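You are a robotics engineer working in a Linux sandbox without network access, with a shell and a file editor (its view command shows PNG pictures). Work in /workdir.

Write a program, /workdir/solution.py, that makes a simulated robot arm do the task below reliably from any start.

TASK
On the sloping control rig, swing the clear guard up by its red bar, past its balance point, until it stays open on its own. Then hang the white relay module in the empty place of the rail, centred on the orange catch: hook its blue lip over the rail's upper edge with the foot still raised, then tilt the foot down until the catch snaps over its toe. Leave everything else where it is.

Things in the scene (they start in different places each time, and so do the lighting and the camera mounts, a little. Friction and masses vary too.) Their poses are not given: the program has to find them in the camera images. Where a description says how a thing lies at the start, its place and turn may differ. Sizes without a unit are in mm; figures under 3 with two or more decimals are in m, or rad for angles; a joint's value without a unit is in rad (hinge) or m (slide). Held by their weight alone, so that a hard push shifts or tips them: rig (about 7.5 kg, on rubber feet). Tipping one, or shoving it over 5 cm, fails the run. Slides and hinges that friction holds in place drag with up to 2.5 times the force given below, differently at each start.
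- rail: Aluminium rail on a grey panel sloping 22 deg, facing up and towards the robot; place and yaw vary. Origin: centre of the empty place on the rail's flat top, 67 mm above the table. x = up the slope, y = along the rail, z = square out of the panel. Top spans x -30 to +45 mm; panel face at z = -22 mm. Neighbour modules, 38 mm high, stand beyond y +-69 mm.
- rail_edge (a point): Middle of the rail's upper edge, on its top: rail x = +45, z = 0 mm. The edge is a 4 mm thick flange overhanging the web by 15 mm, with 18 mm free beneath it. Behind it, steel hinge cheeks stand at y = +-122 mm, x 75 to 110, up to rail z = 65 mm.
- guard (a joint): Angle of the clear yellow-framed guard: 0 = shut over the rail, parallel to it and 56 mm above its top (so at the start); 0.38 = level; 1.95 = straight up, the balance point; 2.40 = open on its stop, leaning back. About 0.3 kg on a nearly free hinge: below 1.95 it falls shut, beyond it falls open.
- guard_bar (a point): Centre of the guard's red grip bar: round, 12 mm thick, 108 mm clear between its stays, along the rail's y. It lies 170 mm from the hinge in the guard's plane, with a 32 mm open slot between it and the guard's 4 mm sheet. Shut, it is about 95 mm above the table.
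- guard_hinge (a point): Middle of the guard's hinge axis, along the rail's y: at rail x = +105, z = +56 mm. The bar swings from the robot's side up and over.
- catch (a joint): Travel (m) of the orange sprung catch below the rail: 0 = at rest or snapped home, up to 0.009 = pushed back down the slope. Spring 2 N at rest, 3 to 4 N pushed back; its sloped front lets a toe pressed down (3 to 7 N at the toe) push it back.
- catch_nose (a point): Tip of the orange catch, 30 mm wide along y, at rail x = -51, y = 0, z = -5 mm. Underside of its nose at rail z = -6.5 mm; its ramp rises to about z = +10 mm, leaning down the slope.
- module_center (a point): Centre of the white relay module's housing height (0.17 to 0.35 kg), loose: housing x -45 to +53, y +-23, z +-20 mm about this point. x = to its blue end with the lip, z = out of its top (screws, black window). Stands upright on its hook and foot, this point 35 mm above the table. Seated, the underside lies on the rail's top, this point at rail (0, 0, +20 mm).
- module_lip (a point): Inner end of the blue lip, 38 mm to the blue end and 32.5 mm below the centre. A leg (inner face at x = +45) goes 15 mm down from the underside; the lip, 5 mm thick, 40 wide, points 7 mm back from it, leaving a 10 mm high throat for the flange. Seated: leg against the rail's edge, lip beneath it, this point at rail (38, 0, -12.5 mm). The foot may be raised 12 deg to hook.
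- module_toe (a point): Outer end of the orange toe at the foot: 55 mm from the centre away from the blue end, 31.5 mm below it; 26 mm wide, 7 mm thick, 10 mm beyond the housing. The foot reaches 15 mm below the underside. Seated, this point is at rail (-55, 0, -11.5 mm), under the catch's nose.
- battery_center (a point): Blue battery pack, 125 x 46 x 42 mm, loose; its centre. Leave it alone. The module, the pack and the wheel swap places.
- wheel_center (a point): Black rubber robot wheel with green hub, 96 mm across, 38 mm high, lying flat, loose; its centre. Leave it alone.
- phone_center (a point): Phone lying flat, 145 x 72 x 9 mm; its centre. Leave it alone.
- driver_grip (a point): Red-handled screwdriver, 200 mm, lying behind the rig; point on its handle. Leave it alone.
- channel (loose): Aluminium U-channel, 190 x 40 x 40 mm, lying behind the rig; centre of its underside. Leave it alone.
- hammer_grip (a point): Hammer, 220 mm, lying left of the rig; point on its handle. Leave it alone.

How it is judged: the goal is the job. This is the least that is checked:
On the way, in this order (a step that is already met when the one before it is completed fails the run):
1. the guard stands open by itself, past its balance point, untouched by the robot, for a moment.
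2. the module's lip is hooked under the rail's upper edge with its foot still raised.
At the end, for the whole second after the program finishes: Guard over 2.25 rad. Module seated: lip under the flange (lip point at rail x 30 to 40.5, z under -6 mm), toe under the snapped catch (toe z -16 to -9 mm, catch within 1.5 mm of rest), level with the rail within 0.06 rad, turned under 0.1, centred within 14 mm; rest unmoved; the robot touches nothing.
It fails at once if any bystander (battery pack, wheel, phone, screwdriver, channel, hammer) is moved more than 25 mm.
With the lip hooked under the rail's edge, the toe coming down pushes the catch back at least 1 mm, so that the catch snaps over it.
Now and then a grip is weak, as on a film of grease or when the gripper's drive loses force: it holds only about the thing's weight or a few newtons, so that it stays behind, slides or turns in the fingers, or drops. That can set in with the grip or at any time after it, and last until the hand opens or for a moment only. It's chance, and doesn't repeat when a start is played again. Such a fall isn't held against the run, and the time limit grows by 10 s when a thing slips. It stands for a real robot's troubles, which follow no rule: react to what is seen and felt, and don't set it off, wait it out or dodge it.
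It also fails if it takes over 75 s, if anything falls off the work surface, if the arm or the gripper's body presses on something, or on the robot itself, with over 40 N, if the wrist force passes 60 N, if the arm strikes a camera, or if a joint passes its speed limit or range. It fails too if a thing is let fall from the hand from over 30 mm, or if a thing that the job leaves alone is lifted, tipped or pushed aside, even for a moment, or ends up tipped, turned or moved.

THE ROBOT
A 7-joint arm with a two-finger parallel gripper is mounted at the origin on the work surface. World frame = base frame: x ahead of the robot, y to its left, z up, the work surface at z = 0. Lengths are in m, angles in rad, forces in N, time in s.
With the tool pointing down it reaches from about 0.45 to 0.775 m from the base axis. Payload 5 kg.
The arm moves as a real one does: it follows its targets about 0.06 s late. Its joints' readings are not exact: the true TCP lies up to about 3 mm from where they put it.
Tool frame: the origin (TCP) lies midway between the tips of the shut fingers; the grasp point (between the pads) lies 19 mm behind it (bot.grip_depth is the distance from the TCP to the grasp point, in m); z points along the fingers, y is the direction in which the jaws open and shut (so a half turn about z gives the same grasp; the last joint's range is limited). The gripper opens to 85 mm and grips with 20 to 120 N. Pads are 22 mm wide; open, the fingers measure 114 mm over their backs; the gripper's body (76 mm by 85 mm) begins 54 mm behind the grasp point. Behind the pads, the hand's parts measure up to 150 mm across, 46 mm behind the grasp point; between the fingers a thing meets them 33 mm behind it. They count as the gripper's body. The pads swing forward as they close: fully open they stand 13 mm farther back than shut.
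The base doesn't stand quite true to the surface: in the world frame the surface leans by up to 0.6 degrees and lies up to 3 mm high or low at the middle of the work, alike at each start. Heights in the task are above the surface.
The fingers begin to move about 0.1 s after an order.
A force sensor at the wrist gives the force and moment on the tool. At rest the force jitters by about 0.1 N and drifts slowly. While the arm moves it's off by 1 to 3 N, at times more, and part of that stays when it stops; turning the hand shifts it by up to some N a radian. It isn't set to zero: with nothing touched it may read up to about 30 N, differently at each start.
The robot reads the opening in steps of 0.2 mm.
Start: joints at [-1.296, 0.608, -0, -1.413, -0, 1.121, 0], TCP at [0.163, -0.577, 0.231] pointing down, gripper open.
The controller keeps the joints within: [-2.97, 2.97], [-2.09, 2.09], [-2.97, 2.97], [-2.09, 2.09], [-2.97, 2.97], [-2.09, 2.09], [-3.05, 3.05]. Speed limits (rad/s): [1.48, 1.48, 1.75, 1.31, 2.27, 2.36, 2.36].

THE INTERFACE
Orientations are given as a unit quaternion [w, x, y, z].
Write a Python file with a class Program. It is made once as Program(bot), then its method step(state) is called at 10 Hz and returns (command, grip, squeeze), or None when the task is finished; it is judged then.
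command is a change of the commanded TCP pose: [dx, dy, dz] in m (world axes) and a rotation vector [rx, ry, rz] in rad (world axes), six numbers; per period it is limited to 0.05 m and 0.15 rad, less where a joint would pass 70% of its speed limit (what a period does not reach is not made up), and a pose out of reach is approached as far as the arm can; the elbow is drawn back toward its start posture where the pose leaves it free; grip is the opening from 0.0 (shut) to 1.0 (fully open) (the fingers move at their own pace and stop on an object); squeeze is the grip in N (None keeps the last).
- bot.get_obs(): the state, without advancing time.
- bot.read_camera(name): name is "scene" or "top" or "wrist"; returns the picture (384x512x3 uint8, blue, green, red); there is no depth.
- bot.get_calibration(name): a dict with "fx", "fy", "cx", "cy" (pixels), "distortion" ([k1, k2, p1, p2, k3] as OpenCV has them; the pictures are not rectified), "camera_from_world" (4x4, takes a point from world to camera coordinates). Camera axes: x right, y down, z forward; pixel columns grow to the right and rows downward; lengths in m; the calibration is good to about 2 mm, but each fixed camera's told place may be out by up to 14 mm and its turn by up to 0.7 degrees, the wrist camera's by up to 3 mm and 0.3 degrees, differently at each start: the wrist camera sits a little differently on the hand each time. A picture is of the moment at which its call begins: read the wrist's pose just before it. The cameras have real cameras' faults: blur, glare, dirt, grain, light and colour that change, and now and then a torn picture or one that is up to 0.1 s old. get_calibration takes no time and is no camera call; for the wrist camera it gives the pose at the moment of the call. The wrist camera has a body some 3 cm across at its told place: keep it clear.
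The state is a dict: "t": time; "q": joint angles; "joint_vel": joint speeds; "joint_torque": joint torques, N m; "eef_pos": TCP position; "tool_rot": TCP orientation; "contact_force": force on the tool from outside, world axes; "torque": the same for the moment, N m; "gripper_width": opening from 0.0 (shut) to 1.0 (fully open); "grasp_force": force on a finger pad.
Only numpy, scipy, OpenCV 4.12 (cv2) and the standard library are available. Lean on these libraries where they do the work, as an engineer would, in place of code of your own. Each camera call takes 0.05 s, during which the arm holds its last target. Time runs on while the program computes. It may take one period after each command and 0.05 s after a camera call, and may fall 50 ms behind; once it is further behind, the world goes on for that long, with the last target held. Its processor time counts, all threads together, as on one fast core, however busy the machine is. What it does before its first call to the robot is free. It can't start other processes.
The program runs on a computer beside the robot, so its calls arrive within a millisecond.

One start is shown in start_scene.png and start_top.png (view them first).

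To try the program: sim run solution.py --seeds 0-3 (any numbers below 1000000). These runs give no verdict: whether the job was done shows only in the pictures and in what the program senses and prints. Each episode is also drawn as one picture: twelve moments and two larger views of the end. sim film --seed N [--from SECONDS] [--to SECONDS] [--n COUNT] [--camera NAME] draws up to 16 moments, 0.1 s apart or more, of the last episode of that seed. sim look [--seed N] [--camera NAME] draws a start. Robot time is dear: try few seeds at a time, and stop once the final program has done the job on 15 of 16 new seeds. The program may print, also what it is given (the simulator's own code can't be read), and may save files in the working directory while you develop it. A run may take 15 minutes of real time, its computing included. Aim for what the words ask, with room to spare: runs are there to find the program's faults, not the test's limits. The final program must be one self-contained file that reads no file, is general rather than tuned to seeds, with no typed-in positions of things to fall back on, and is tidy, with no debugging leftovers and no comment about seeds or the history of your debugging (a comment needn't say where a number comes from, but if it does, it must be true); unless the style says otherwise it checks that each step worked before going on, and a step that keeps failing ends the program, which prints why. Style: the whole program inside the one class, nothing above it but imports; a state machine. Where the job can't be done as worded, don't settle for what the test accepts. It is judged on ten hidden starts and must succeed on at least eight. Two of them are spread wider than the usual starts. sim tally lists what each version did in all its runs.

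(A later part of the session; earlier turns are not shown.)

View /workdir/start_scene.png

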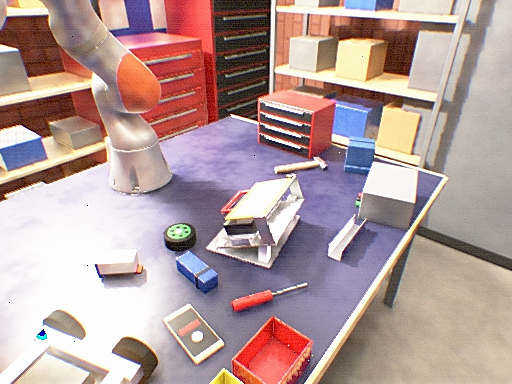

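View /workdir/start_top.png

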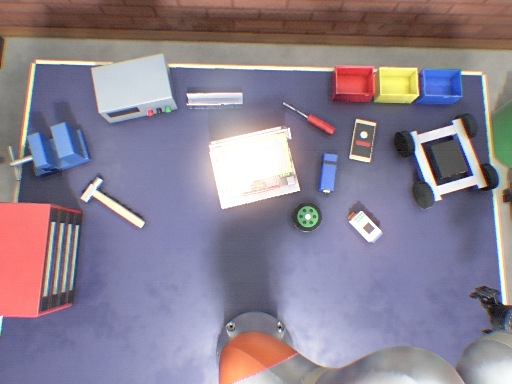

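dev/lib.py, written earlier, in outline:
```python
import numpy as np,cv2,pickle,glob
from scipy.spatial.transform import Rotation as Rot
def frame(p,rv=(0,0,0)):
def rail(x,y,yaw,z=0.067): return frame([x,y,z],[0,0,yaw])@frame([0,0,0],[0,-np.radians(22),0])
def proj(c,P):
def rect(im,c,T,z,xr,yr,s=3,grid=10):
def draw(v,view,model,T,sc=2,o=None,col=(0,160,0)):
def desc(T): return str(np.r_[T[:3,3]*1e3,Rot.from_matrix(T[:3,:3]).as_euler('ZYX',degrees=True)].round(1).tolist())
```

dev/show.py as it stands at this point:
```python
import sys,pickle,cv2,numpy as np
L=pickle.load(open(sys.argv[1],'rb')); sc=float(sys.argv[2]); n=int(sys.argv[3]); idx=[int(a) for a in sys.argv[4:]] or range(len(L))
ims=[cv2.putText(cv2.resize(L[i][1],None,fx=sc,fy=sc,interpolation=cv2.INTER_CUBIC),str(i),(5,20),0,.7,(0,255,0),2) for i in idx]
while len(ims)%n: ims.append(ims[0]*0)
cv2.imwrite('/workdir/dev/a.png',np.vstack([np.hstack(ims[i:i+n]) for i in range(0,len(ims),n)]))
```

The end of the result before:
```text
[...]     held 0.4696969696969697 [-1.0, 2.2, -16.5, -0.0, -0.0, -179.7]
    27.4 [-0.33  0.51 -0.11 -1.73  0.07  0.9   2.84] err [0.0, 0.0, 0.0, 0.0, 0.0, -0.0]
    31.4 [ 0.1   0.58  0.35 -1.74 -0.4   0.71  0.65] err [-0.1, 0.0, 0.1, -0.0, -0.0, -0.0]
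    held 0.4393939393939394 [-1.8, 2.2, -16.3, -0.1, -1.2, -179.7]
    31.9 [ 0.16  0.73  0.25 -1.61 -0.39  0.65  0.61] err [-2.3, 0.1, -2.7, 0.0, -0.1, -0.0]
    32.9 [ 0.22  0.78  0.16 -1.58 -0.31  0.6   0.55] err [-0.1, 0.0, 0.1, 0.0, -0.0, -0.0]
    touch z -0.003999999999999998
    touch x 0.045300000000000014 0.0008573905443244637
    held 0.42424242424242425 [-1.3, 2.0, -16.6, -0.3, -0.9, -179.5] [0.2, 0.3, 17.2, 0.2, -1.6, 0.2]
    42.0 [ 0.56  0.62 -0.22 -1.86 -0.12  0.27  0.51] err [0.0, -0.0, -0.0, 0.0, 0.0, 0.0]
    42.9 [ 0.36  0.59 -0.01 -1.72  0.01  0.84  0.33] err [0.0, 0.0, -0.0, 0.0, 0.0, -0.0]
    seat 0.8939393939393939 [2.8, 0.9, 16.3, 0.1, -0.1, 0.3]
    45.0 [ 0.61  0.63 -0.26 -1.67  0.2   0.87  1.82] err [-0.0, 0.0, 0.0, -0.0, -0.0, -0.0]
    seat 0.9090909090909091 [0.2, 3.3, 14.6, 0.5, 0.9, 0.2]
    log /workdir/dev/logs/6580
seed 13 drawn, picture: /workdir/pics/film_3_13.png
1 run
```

```bash
cd /workdir/dev; cat > tr.py <<'E'
from lib import *
import sys
tr,rail=pickle.load(open(f'logs/{sys.argv[1]}.tr','rb'));last=None
np.set_printoptions(suppress=True,linewidth=200)
for o,l,n,T in tr:
    if l!=last:
        if last not in sys.argv[2:]: f0=o['contact_force'];t0=o['torque']
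        last=l
    if l in sys.argv[2:]: print(round(o['t'],2),l,((o['eef_pos']-rail[:3,3])@rail[:3,:3]*1e3).round(1),((o['contact_force']-f0)@rail[:3,:3]).round(1),((o['torque']-t0)@rail[:3,:3]).round(2),round(o['gripper_width']*85,1),round(o['grasp_force']),n)
E
python3 tr.py 6580 'close bar' descend touch pull tilt; python3 show.py logs/6580.pkl 1 4
```

View /workdir/dev/a.png

View /workdir/pics/film_3_13.png

```text
7.95 close bar [-69.1  -0.   39.5] [0. 0. 0.] [0. 0. 0.] 28.1 0 
8.1 close bar [-69.1   0.   39.5] [-0.2 -0.2  0.2] [-0.01 -0.01  0.02] 28.1 0 
8.2 close bar [-69.1  -0.   39.5] [ 5.8 -1.5 -1.8] [-0.22 -2.23  0.06] 14.8 6 
8.3 close bar [-67.6   0.1  39.5] [12.8 -1.4 -1.3] [-0.36 -2.63  0.06] 10.8 29 
8.4 close bar [-67.6   0.   39.5] [10.8 -1.5 -1.2] [-0.32 -2.22  0.05] 10.8 28 
8.5 close bar [-67.5   0.   39.4] [ 9.2 -1.3 -1.3] [-0.27 -1.89  0.03] 10.8 28 
8.6 close bar [-67.5   0.   39.3] [ 8.  -1.2 -1.2] [-0.23 -1.64  0.02] 10.8 28 
8.7 close bar [-67.4   0.   39.3] [ 7.  -1.3 -1.2] [-0.2  -1.43  0.01] 10.8 28 
8.8 close bar [-67.4   0.   39.3] [ 5.9 -1.  -1.2] [-0.19 -1.27  0.01] 10.8 28 
8.9 close bar [-67.4   0.   39.6] [ 5.3 -0.9 -1.4] [-0.13 -1.15 -0.  ] 10.8 28 
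9.0 close bar [-67.4   0.   40.8] [ 5.  -0.3 -1.7] [-0.07 -1.03 -0.03] 10.8 28 
9.1 close bar [-67.3   0.   43.1] [ 4.1 -0.2 -2.3] [ 0.03 -0.89 -0.04] 10.8 28 
9.2 close bar [-67.2   0.1  46.6] [ 3.3  0.5 -3.7] [ 0.13 -0.73 -0.06] 10.8 28 
9.3 close bar [-66.9   0.1  51.1] [ 2.6  0.9 -4.3] [ 0.26 -0.46 -0.1 ] 10.8 28 
9.4 close bar [-66.4   0.1  56.6] [ 2.1  2.1 -4.1] [ 0.36 -0.38 -0.1 ] 10.8 28 
9.5 close bar [-65.6   0.2  63. ] [ 2.4  2.3 -4.4] [ 0.52 -0.35 -0.13] 10.8 28 
9.6 close bar [-64.3   0.2  70.2] [ 2.4  3.2 -3.3] [ 0.64 -0.46 -0.15] 10.8 28 
9.7 close bar [-62.5   0.3  78.1] [ 3.1  3.8 -4.1] [ 0.86 -0.38 -0.22] 10.8 28 
9.8 close bar [-60.1   0.4  86.7] [ 2.8  5.8 -3.9] [ 1.13 -0.33 -0.29] 10.8 28 
9.9 close bar [-57.1   0.5  95.8] [ 1.7  6.8 -4.9] [ 1.39 -0.16 -0.33] 10.8 27 
10.0 close bar [-53.3   0.6 105.3] [ 0.3  8.3 -4.1] [ 1.62 -0.08 -0.38] 10.8 27 
10.1 close bar [-48.8   0.7 115.1] [-1.4  9.5 -2.8] [ 1.94  0.41 -0.43] 10.8 27 
10.2 close bar [-43.5   0.7 125.1] [-3.4 11.4 -2.6] [ 2.2   0.93 -0.48] 10.8 27 
10.3 close bar [-37.2   0.8 135.1] [-6.7 12.4  0.3] [ 2.52  1.58 -0.53] 10.8 27 
10.4 close bar [-30.1   0.9 144.9] [-9.8 13.5  3.5] [ 2.77  2.34 -0.56] 10.8 27 
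10.5 close bar [-22.2   0.9 154.5] [-12.2  14.    7.4] [ 2.87  3.04 -0.56] 10.8 27 
10.6 close bar [-13.5   1.  163.7] [-15.8  13.9  10.6] [ 3.02  3.79 -0.58] 10.8 27 
10.7 close bar [ -3.9   1.1 172.4] [-18.6  15.7  17.3] [ 3.11  4.75 -0.59] 10.8 27 
10.8 close bar [  6.3   1.2 180.4] [-22.9  15.8  24.4] [ 3.17  5.75 -0.58] 10.8 28 
10.9 close bar [ 17.2   1.3 187.7] [-22.6  13.9  29. ] [ 2.8   5.89 -0.48] 10.8 28 
11.0 close bar [ 29.    1.1 194. ] [-20.7  11.6  31.2] [ 2.36  5.42 -0.3 ] 10.8 28 
11.1 close bar [ 41.5   1.1 199.3] [-13.7  10.6  26.3] [ 2.16  3.87 -0.2 ] 10.8 28 
11.2 close bar [ 54.4   1.1 203.5] [-9.4 10.6 23.8] [ 2.15  3.08 -0.18] 10.8 28 
11.3 close bar [ 67.7   1.1 206.7] [-8.1 11.2 26.1] [ 2.18  2.74 -0.15] 10.8 29 
11.4 close bar [ 81.    1.2 208.8] [-7.3  9.8 27.3] [ 2.05  2.44 -0.12] 10.8 29 
11.5 close bar [ 94.2   1.1 209.8] [-4.6 10.3 19.9] [ 2.07  1.51 -0.09] 10.8 29 
11.6 close bar [107.2   1.1 209.7] [-3.5  9.8 21.3] [ 1.97  1.31 -0.06] 10.8 29 
11.7 close bar [119.9   1.1 208.8] [-1.7  8.4 18.4] [ 1.92  0.89 -0.06] 10.8 29 
11.8 close bar [132.2   1.1 206.9] [-0.8  9.1 15. ] [ 1.84  0.59 -0.03] 10.8 29 
11.9 close bar [143.8   1.  204.3] [ 1.4  8.4 11.4] [ 1.7   0.38 -0.03] 10.8 29 
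12.0 close bar [154.8   1.  201.1] [ 2.   7.5 13.1] [ 1.6   0.13 -0.01] 10.8 30 
12.1 close bar [165.1   0.9 197.4] [2.3 7.2 9.9] [1.49 0.22 0.03] 10.8 29 
12.2 close bar [174.6   0.8 193.3] [ 2.7  7.  11.9] [ 1.37 -0.12  0.02] 10.8 30 
12.3 close bar [183.2   0.8 188.9] [ 4.3  5.8 12.5] [ 1.24 -0.33  0.03] 10.8 30 
12.4 close bar [191.1   0.7 184.6] [ 5.   5.6 12.4] [ 1.09 -0.51  0.03] 10.8 30 
12.5 close bar [198.    0.7 180.2] [ 4.4  4.7 10.5] [ 0.99 -0.41  0.04] 10.8 30 
12.6 close bar [204.1   0.6 175.9] [ 5.7  4.6 11.5] [ 0.9  -0.71  0.04] 10.8 31 
12.7 close bar [209.3   0.6 172. ] [ 6.4  3.9 11.4] [ 0.8  -0.78  0.04] 10.8 31 
12.8 close bar [213.6   0.5 168.5] [ 6.6  3.9 11. ] [ 0.73 -0.83  0.07] 10.8 31 
12.9 close bar [217.1   0.4 165.6] [4.9 3.  9.4] [ 0.68 -0.59  0.06] 10.8 31 
13.0 close bar [219.7   0.4 163.2] [7.2 3.1 9.5] [ 0.61 -0.94  0.05] 10.8 31 
13.1 close bar [221.5   0.4 161.6] [ 6.6  2.  10.1] [ 0.57 -0.81  0.06] 10.8 31 
13.2 close bar [222.4   0.4 160.8] [5.8 2.3 9. ] [ 0.56 -0.78  0.07] 10.8 31 
13.3 close bar [222.6   0.4 160.6] [5.6 2.4 8.6] [ 0.57 -0.68  0.05] 10.8 31 
13.4 close bar [222.7   0.4 160.5] [5.3 2.1 8.2] [ 0.57 -0.61  0.04] 10.8 31 
13.5 close bar [222.7   0.4 160.5] [5.  2.2 8. ] [ 0.56 -0.56  0.04] 10.8 31 
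13.65 close bar [222.7   0.4 160.5] [5.2 2.4 8. ] [ 0.58 -0.55  0.05] 10.8 31 
13.75 close bar [222.   0. 160.] [-0.2 -0.4 -1.1] [-0.03  0.07  0.02] 24.1 1 
13.85 close bar [222.    0.  159.9] [ 0.2 -0.1 -0.3] [0.   0.19 0.01] 30.5 0 
13.95 close bar [222.   -0.  159.9] [-0.3 -0.3 -0.3] [-0.02  0.18  0.02] 30.5 0 
24.25 descend [-118.5 -391.3   52.6] [0. 0. 0.] [0. 0. 0.] 57.9 0 
24.4 descend [-118.7 -391.4   51.9] [0.2 0.2 0.4] [-0.02 -0.   -0.01] 57.9 0 
24.5 descend [-119.7 -391.4   49.4] [ 0.1 -0.7  0.7] [-0.03 -0.02 -0.01] 57.9 0 
24.6 descend [-121.5 -391.4   44.9] [-0.6 -0.2 -0.2] [-0.02  0.   -0.01] 57.9 0 
24.7 descend [-123.9 -391.5   38.9] [-0.1 -0.4 -0.1] [-0.01  0.   -0.  ] 57.9 0 
24.8 descend [-126.7 -391.5   32.2] [-0.2 -0.5 -0.1] [-0.02 -0.01 -0.02] 57.9 0 
24.9 descend [-129.5 -391.5   25.2] [0.3 0.1 0.5] [ 0.   -0.01 -0.01] 57.9 0 
25.0 descend [-132.2 -391.6   18.5] [0.3 0.6 0.5] [-0.02 -0.02 -0.01] 57.9 0 
25.1 descend [-134.6 -391.6   12.7] [0.2 0.3 0.1] [-0.01 -0.01 -0.02] 57.9 0 
25.2 descend [-136.4 -391.6    8.3] [ 0.2 -0.2  0.8] [-0.02 -0.01 -0.03] 57.9 0 
25.3 descend [-137.4 -391.6    5.9] [0.5 0.  0.4] [-0.02 -0.02 -0.03] 57.9 0 
25.4 descend [-137.6 -391.6    5.3] [0.1 0.2 0.6] [-0.02 -0.01 -0.01] 57.9 0 
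25.5 descend [-137.6 -391.6    5.3] [ 0.2 -0.   0.4] [-0.01 -0.02 -0.  ] 57.9 0 
25.65 descend [-137.6 -391.6    5.3] [ 0.5 -0.2  0.4] [-0.03 -0.01 -0.01] 57.9 0 
25.75 descend [-137.5 -391.7    5.3] [13.7  5.5 53.3] [ 0.31  1.73 -0.14] 45.2 64 
25.85 descend [-137.3 -391.7    5.5] [ 3.7  1.1 12.5] [ 0.02  0.33 -0.03] 44.9 91 
25.95 descend [-137.3 -391.7    5.5] [ 3.8  1.1 12.5] [ 0.03  0.31 -0.05] 44.9 91 
26.05 descend [-137.3 -391.7    5.5] [ 3.8  1.1 12.7] [ 0.05  0.3  -0.04] 44.9 91 
26.15 descend [-137.3 -391.7    5.5] [ 3.9  1.2 12.7] [ 0.06  0.3  -0.06] 44.9 91 
26.3 descend [-136.7 -391.6    7.6] [-0.7 -0.4 -1.3] [-0.01 -0.02 -0.03] 44.9 92 
26.4 descend [-133.5 -391.4   15.8] [-1.3  0.6 -1.4] [-0.02 -0.02 -0.01] 44.9 92 
26.5 descend [-127.5 -391.4   30.5] [ 0.2  0.2 -1.6] [-0.03 -0.02 -0.01] 44.9 92 
26.6 descend [-119.7 -391.3   49.8] [-0.4  1.  -2.2] [-0.02 -0.03 -0.02] 44.9 92 
26.7 descend [-110.7 -391.2   71.7] [-0.3 -1.6 -1.6] [-0.02 -0.04 -0.  ] 44.9 92 
26.8 descend [-101.4 -391.1   94.5] [ 0.2 -1.1 -2.1] [-0.03 -0.02 -0.01] 44.9 92 
26.9 descend [ -92.5 -391.   116.4] [ 0.9 -0.2 -1. ] [-0.03 -0.04 -0.02] 44.9 92 
27.0 descend [ -84.9 -390.9  135.3] [-0.7 -0.1 -1.4] [-0.03 -0.02 -0.01] 44.9 92 
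27.1 descend [ -79.1 -390.8  149.6] [-0.   0.2 -0.7] [-0.01 -0.03 -0.  ] 44.9 92 
27.2 descend [ -75.9 -390.8  157.4] [-0.3  0.  -0.9] [ 0.   -0.03 -0.01] 44.9 92 
27.3 descend [ -75.2 -390.7  159.3] [-0.4 -0.3 -1.6] [-0.04 -0.01 -0.01] 44.9 92 
32.85 touch [18.5  2.1 16.8] [0. 0. 0.] [0. 0. 0.] 44.9 92 
33.0 touch [18.5  2.1 16.5] [ 0.1 -0.2 -0. ] [-0.    0.01 -0.  ] 44.9 92 
33.1 touch [18.5  2.1 15.9] [0.2 0.3 0.2] [ 0.02  0.01 -0.01] 44.9 92 
33.2 touch [18.5  2.1 15.3] [0.4 0.5 0. ] [-0.    0.01 -0.01] 44.9 92 
33.3 touch [18.5  2.1 14.7] [-0.2  0.3  0.3] [-0.  0. -0.] 44.9 92 
33.4 touch [18.5  2.1 14.1] [-0.2 -0.1 -0.1] [-0. -0.  0.] 44.9 92 
33.5 touch [18.5  2.1 13.5] [-0.  -0.2  0.2] [ 0.   -0.01 -0.  ] 44.9 92 
33.6 touch [18.5  2.1 12.9] [-0.3 -0.1  0. ] [-0.   -0.01 -0.  ] 44.9 92 
33.7 touch [18.5  2.1 12.3] [-0.5  0.2 -0.3] [ 0.   -0.01 -0.  ] 44.9 92 
33.8 touch [18.5  2.1 11.7] [-0.1 -0.2  0.4] [-0.01  0.    0.01] 44.9 92 
33.9 touch [18.5  2.1 11.1] [0.3 0.2 0.3] [ 0.    0.02 -0.02] 44.9 92 
34.0 touch [18.5  2.1 10.5] [-0.   0.2  0.1] [ 0.    0.01 -0.  ] 44.9 92 
34.1 touch [18.5  2.1  9.9] [-0.   0.   0.4] [-0.   -0.   -0.02] 44.9 92 
34.2 touch [18.5  2.1  9.3] [-0.   0.3  0.1] [-0.   -0.01 -0.03] 44.9 92 
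34.3 touch [18.5  2.1  8.7] [-0.3  0.2  0.3] [-0.01  0.01 -0.02] 44.9 92 
34.4 touch [18.5  2.1  8.1] [ 0.6 -0.1  5.7] [-0.13  0.28  0.01] 44.9 92 
34.5 touch [18.6  2.1  8. ] [ 0.1 -0.3  9.1] [-0.21  0.56  0.03] 44.9 93 
34.6 pull [18.6  2.1  8. ] [ 0.  -0.4  8.8] [-0.23  0.56  0.05] 44.9 93 
34.75 pull [18.5  2.1  8.9] [-0.7  0.4 -0.2] [-0.   -0.   -0.01] 44.9 92 
34.85 pull [18.6  2.2  9.9] [-0.4  0.5 -0.1] [-0.   -0.02 -0.  ] 44.9 92 
34.95 pull [18.5  2.1  9.8] [-0.4  0.4 -0.1] [ 0.   -0.01 -0.01] 44.9 92 
35.05 pull [18.2  2.1  9.9] [ 0.   0.2 -0.3] [-0.01 -0.02 -0.01] 44.9 92 
35.15 pull [17.4  2.1 10. ] [-0.2  0.4 -0.1] [ 0.   -0.01 -0.01] 44.9 92 
35.25 pull [16.7  2.1 10.2] [-0.1  0.3 -0.3] [-0.01 -0.01 -0.01] 44.9 92 
35.35 pull [16.   2.1 10.3] [-0.2 -0.   0. ] [-0.   -0.01 -0.01] 44.9 92 
35.45 pull [15.3  2.1 10.4] [ 0.2 -0.1 -0.1] [ 0.   -0.   -0.02] 44.9 92 
35.55 pull [14.6  2.1 10.6] [-0.   0.4  0.4] [-0.02 -0.01 -0.01] 44.9 92 
35.65 pull [13.9  2.1 10.7] [-0.1  0.1  0.1] [-0.01 -0.   -0.02] 44.9 92 
35.75 pull [13.2  2.1 10.9] [0.  0.3 0.1] [ 0.01  0.   -0.  ] 44.9 92 
35.85 pull [12.5  2.1 11. ] [0.  0.1 0.1] [ 0. -0. -0.] 44.9 92 
35.95 pull [11.8  2.1 11.1] [ 0.2 -0.1 -0.2] [0.01 0.   0.01] 44.9 92 
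36.05 pull [11.1  2.1 11.3] [ 0.3 -0.5 -0.2] [-0.01 -0.    0.02] 44.9 92 
36.15 pull [10.4  2.1 11.4] [ 0.3 -0.2 -0.1] [ 0.   -0.01 -0.  ] 44.9 92 
36.25 pull [ 9.7  2.1 11.5] [ 0.2  0.3 -0.2] [ 0.01 -0.01 -0.02] 44.9 92 
36.35 pull [ 9.   2.1 11.7] [ 0.3  0.1 -0.4] [-0.01 -0.01 -0.01] 44.9 92 
36.45 pull [ 8.3  2.2 11.8] [ 0.6 -0.1 -0.6] [-0.   -0.02  0.01] 44.9 92 
36.55 pull [ 7.6  2.1 11.9] [ 0.3 -0.2 -0.8] [ 0.   -0.02 -0.  ] 44.9 92 
36.65 pull [ 6.9  2.1 12.1] [-0.   0.2 -0.3] [-0.   -0.02 -0.  ] 44.9 92 
36.75 pull [ 6.2  2.1 12.2] [-0.4 -0.  -0.1] [ 0.01 -0.01 -0.  ] 44.9 92 
36.85 pull [ 5.5  2.1 12.3] [-0.1 -0.  -0.2] [ 0.   -0.01 -0.  ] 44.9 92 
36.95 pull [ 4.8  2.1 12.5] [-0.2  0.3 -0.9] [-0.   -0.03 -0.  ] 44.9 92 
37.05 pull [ 4.5  2.1 12.6] [ 5.3 -0.2 -5.8] [-0.08 -1.3   0.  ] 44.9 92 
37.15 pull [ 4.5  2.1 12.6] [ 6.7 -0.1 -8. ] [-0.06 -1.58 -0.  ] 44.9 93 
37.25 tilt [ 4.5  2.1 12.6] [ 6.6  0.1 -7.5] [-0.07 -1.57 -0.  ] 44.9 93 
37.4 tilt [ 4.4  2.1 12.5] [ 5.2 -0.2 -3.4] [-0.12 -1.29 -0.01] 44.9 93 (np.float64(45.35), np.float64(0.62), np.float64(11.0))
37.5 tilt [ 4.4  2.1 12.2] [ 3.7 -0.4  0.1] [-0.09 -0.93 -0.  ] 44.9 93 (np.float64(45.38), np.float64(0.44), np.float64(10.6))
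37.6 tilt [ 4.2  2.2 11.8] [ 3.2 -0.1  0.6] [-0.06 -0.77 -0.  ] 44.9 93 (np.float64(45.37), np.float64(0.3), np.float64(10.2))
37.7 tilt [ 4.1  2.2 11.3] [ 2.8 -0.1 -0.1] [-0.03 -0.68  0.  ] 44.9 93 (np.float64(45.36), np.float64(0.16), np.float64(9.7))
37.8 tilt [ 3.9  2.2 10.9] [ 2.1 -0.   0.3] [ 0.   -0.63  0.01] 44.9 93 (np.float64(45.33), np.float64(0.01), np.float64(9.3))
37.9 tilt [ 3.8  2.2 10.4] [ 2.4 -0.2  0.6] [-0.   -0.61  0.  ] 44.9 93 (np.float64(45.29), np.float64(-0.13), np.float64(8.9))
38.0 tilt [ 3.7  2.2 10. ] [2.8 0.3 1.6] [ 0.  -0.5  0. ] 44.9 93 (np.float64(45.26), np.float64(-0.26), np.float64(8.5))
38.1 tilt [3.6 2.2 9.6] [2.6 0.  2.1] [ 0.02 -0.44  0.02] 44.9 93 (np.float64(45.24), np.float64(-0.39), np.float64(8.1))
38.2 tilt [3.5 2.2 9.2] [ 2.3 -0.2  1.8] [ 0.02 -0.41  0.01] 44.9 93 (np.float64(45.21), np.float64(-0.51), np.float64(7.6))
38.3 tilt [3.4 2.2 8.7] [ 2.7 -0.2  1.7] [ 0.03 -0.37  0.01] 44.9 93 (np.float64(45.18), np.float64(-0.63), np.float64(7.2))
38.4 tilt [3.3 2.2 8.3] [ 2.2 -0.3  1.9] [ 0.04 -0.36  0.01] 44.9 93 (np.float64(45.15), np.float64(-0.75), np.float64(6.8))
38.5 tilt [3.2 2.2 7.9] [2.3 0.1 2.7] [ 0.02 -0.31  0.01] 44.9 93 (np.float64(45.11), np.float64(-0.88), np.float64(6.4))
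38.6 tilt [3.1 2.2 7.5] [ 2.7 -0.   2.2] [ 0.03 -0.31  0.02] 44.9 93 (np.float64(45.08), np.float64(-0.99), np.float64(6.0))
38.7 tilt [3.  2.2 7. ] [2.7 0.1 2.7] [ 0.05 -0.3  -0.01] 44.9 93 (np.float64(45.05), np.float64(-1.11), np.float64(5.6))
38.8 tilt [2.9 2.2 6.6] [ 3.2 -0.2  2.5] [ 0.05 -0.33 -0.  ] 44.9 93 (np.float64(45.03), np.float64(-1.22), np.float64(5.1))
38.9 tilt [2.9 2.2 6.2] [ 3.1  0.1 -1. ] [ 0.07 -0.57 -0.  ] 44.9 93 (np.float64(45.01), np.float64(-1.33), np.float64(4.7))
39.0 tilt [2.8 2.2 5.7] [ 3.1 -0.2  0.6] [ 0.06 -0.45 -0.  ] 44.9 93 (np.float64(44.99), np.float64(-1.49), np.float64(4.3))
39.1 tilt [2.7 2.2 5.3] [ 3.1 -0.2  0.8] [ 0.06 -0.45  0.01] 44.9 93 (np.float64(44.98), np.float64(-1.62), np.float64(3.9))
39.2 tilt [2.6 2.2 4.8] [ 2.5 -0.1  1.1] [ 0.08 -0.41  0.01] 44.9 93 (np.float64(44.96), np.float64(-1.76), np.float64(3.5))
39.3 tilt [2.6 2.2 4.4] [2.6 0.1 0.8] [ 0.07 -0.41  0.01] 44.9 93 (np.float64(44.93), np.float64(-1.89), np.float64(3.0))
39.4 tilt [2.5 2.2 3.9] [ 2.7 -0.3  0.8] [ 0.07 -0.38  0.  ] 44.9 93 (np.float64(44.9), np.float64(-2.02), np.float64(2.6))
39.5 tilt [2.4 2.2 3.5] [ 2.4 -0.1  0.9] [ 0.09 -0.39  0.  ] 44.9 93 (np.float64(44.87), np.float64(-2.16), np.float64(2.2))
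39.6 tilt [2.4 2.2 3. ] [ 2.3 -0.   0.6] [ 0.09 -0.37 -0.01] 44.9 93 (np.float64(44.84), np.float64(-2.29), np.float64(1.8))
39.7 tilt [2.3 2.2 2.6] [ 2.  -0.1 -4.1] [ 0.1  -0.57 -0.01] 44.9 93 (np.float64(44.81), np.float64(-2.43), np.float64(1.4))
39.8 tilt [2.2 2.2 2.1] [2.2 0.1 0.9] [ 0.11 -0.28 -0.  ] 44.9 93 (np.float64(44.77), np.float64(-2.62), np.float64(0.9))
39.9 tilt [2.  2.2 1.6] [1.8 0.2 0.1] [ 0.08 -0.14  0.01] 44.9 93 (np.float64(44.73), np.float64(-2.75), np.float64(0.5))
40.0 tilt [1.9 2.2 1.1] [ 1.2 -0.1  0.6] [ 0.1  -0.14  0.01] 44.9 93 (np.float64(44.69), np.float64(-2.9), np.float64(0.1))
40.1 tilt [1.9 2.2 0.7] [ 1.9 -0.5 10.7] [-0.21  0.05  0.04] 44.9 94 (np.float64(44.63), np.float64(-3.03), np.float64(-0.3))
40.2 tilt [2.  2.2 0.6] [ 0.7 -1.1 30. ] [-0.73  0.72  0.02] 44.9 97 (np.float64(44.59), np.float64(-3.05), np.float64(-0.7))
40.3 tilt [2.1 2.2 0.6] [ 0.1 -2.5 42.6] [-1.06  1.13  0.05] 44.9 98 (np.float64(44.52), np.float64(-2.83), np.float64(-1.1))
40.4 tilt [2.1 2.2 0.7] [ 0.1 -2.8 44.2] [-1.14  1.03  0.06] 44.9 98 (np.float64(44.52), np.float64(-2.83), np.float64(-1.1))
40.5 tilt [2.2 2.2 0.7] [-0.2 -2.8 44.1] [-1.1   1.1   0.06] 44.9 98 (np.float64(44.52), np.float64(-2.83), np.float64(-1.1))
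40.65 tilt [2.1 2.2 0.7] [-0.1 -2.8 44.1] [-1.09  1.11  0.05] 44.9 98 (np.float64(44.52), np.float64(-2.83), np.float64(-1.1))
40.75 tilt [1.6 2.2 0.2] [ 0.9 -0.   1.3] [ 0.13  0.13 -0.02] 57.9 0 (np.float64(44.52), np.float64(-2.83), np.float64(-1.1))
40.85 tilt [1.6 2.2 0.1] [ 0.8 -0.   1.7] [ 0.12  0.14 -0.  ] 67.9 0 (np.float64(44.52), np.float64(-2.83), np.float64(-1.1))
40.95 tilt [1.6 2.2 0.1] [ 1.1 -0.1  1.7] [ 0.12  0.12 -0.01] 68.0 0 (np.float64(44.52), np.float64(-2.83), np.float64(-1.1))
```

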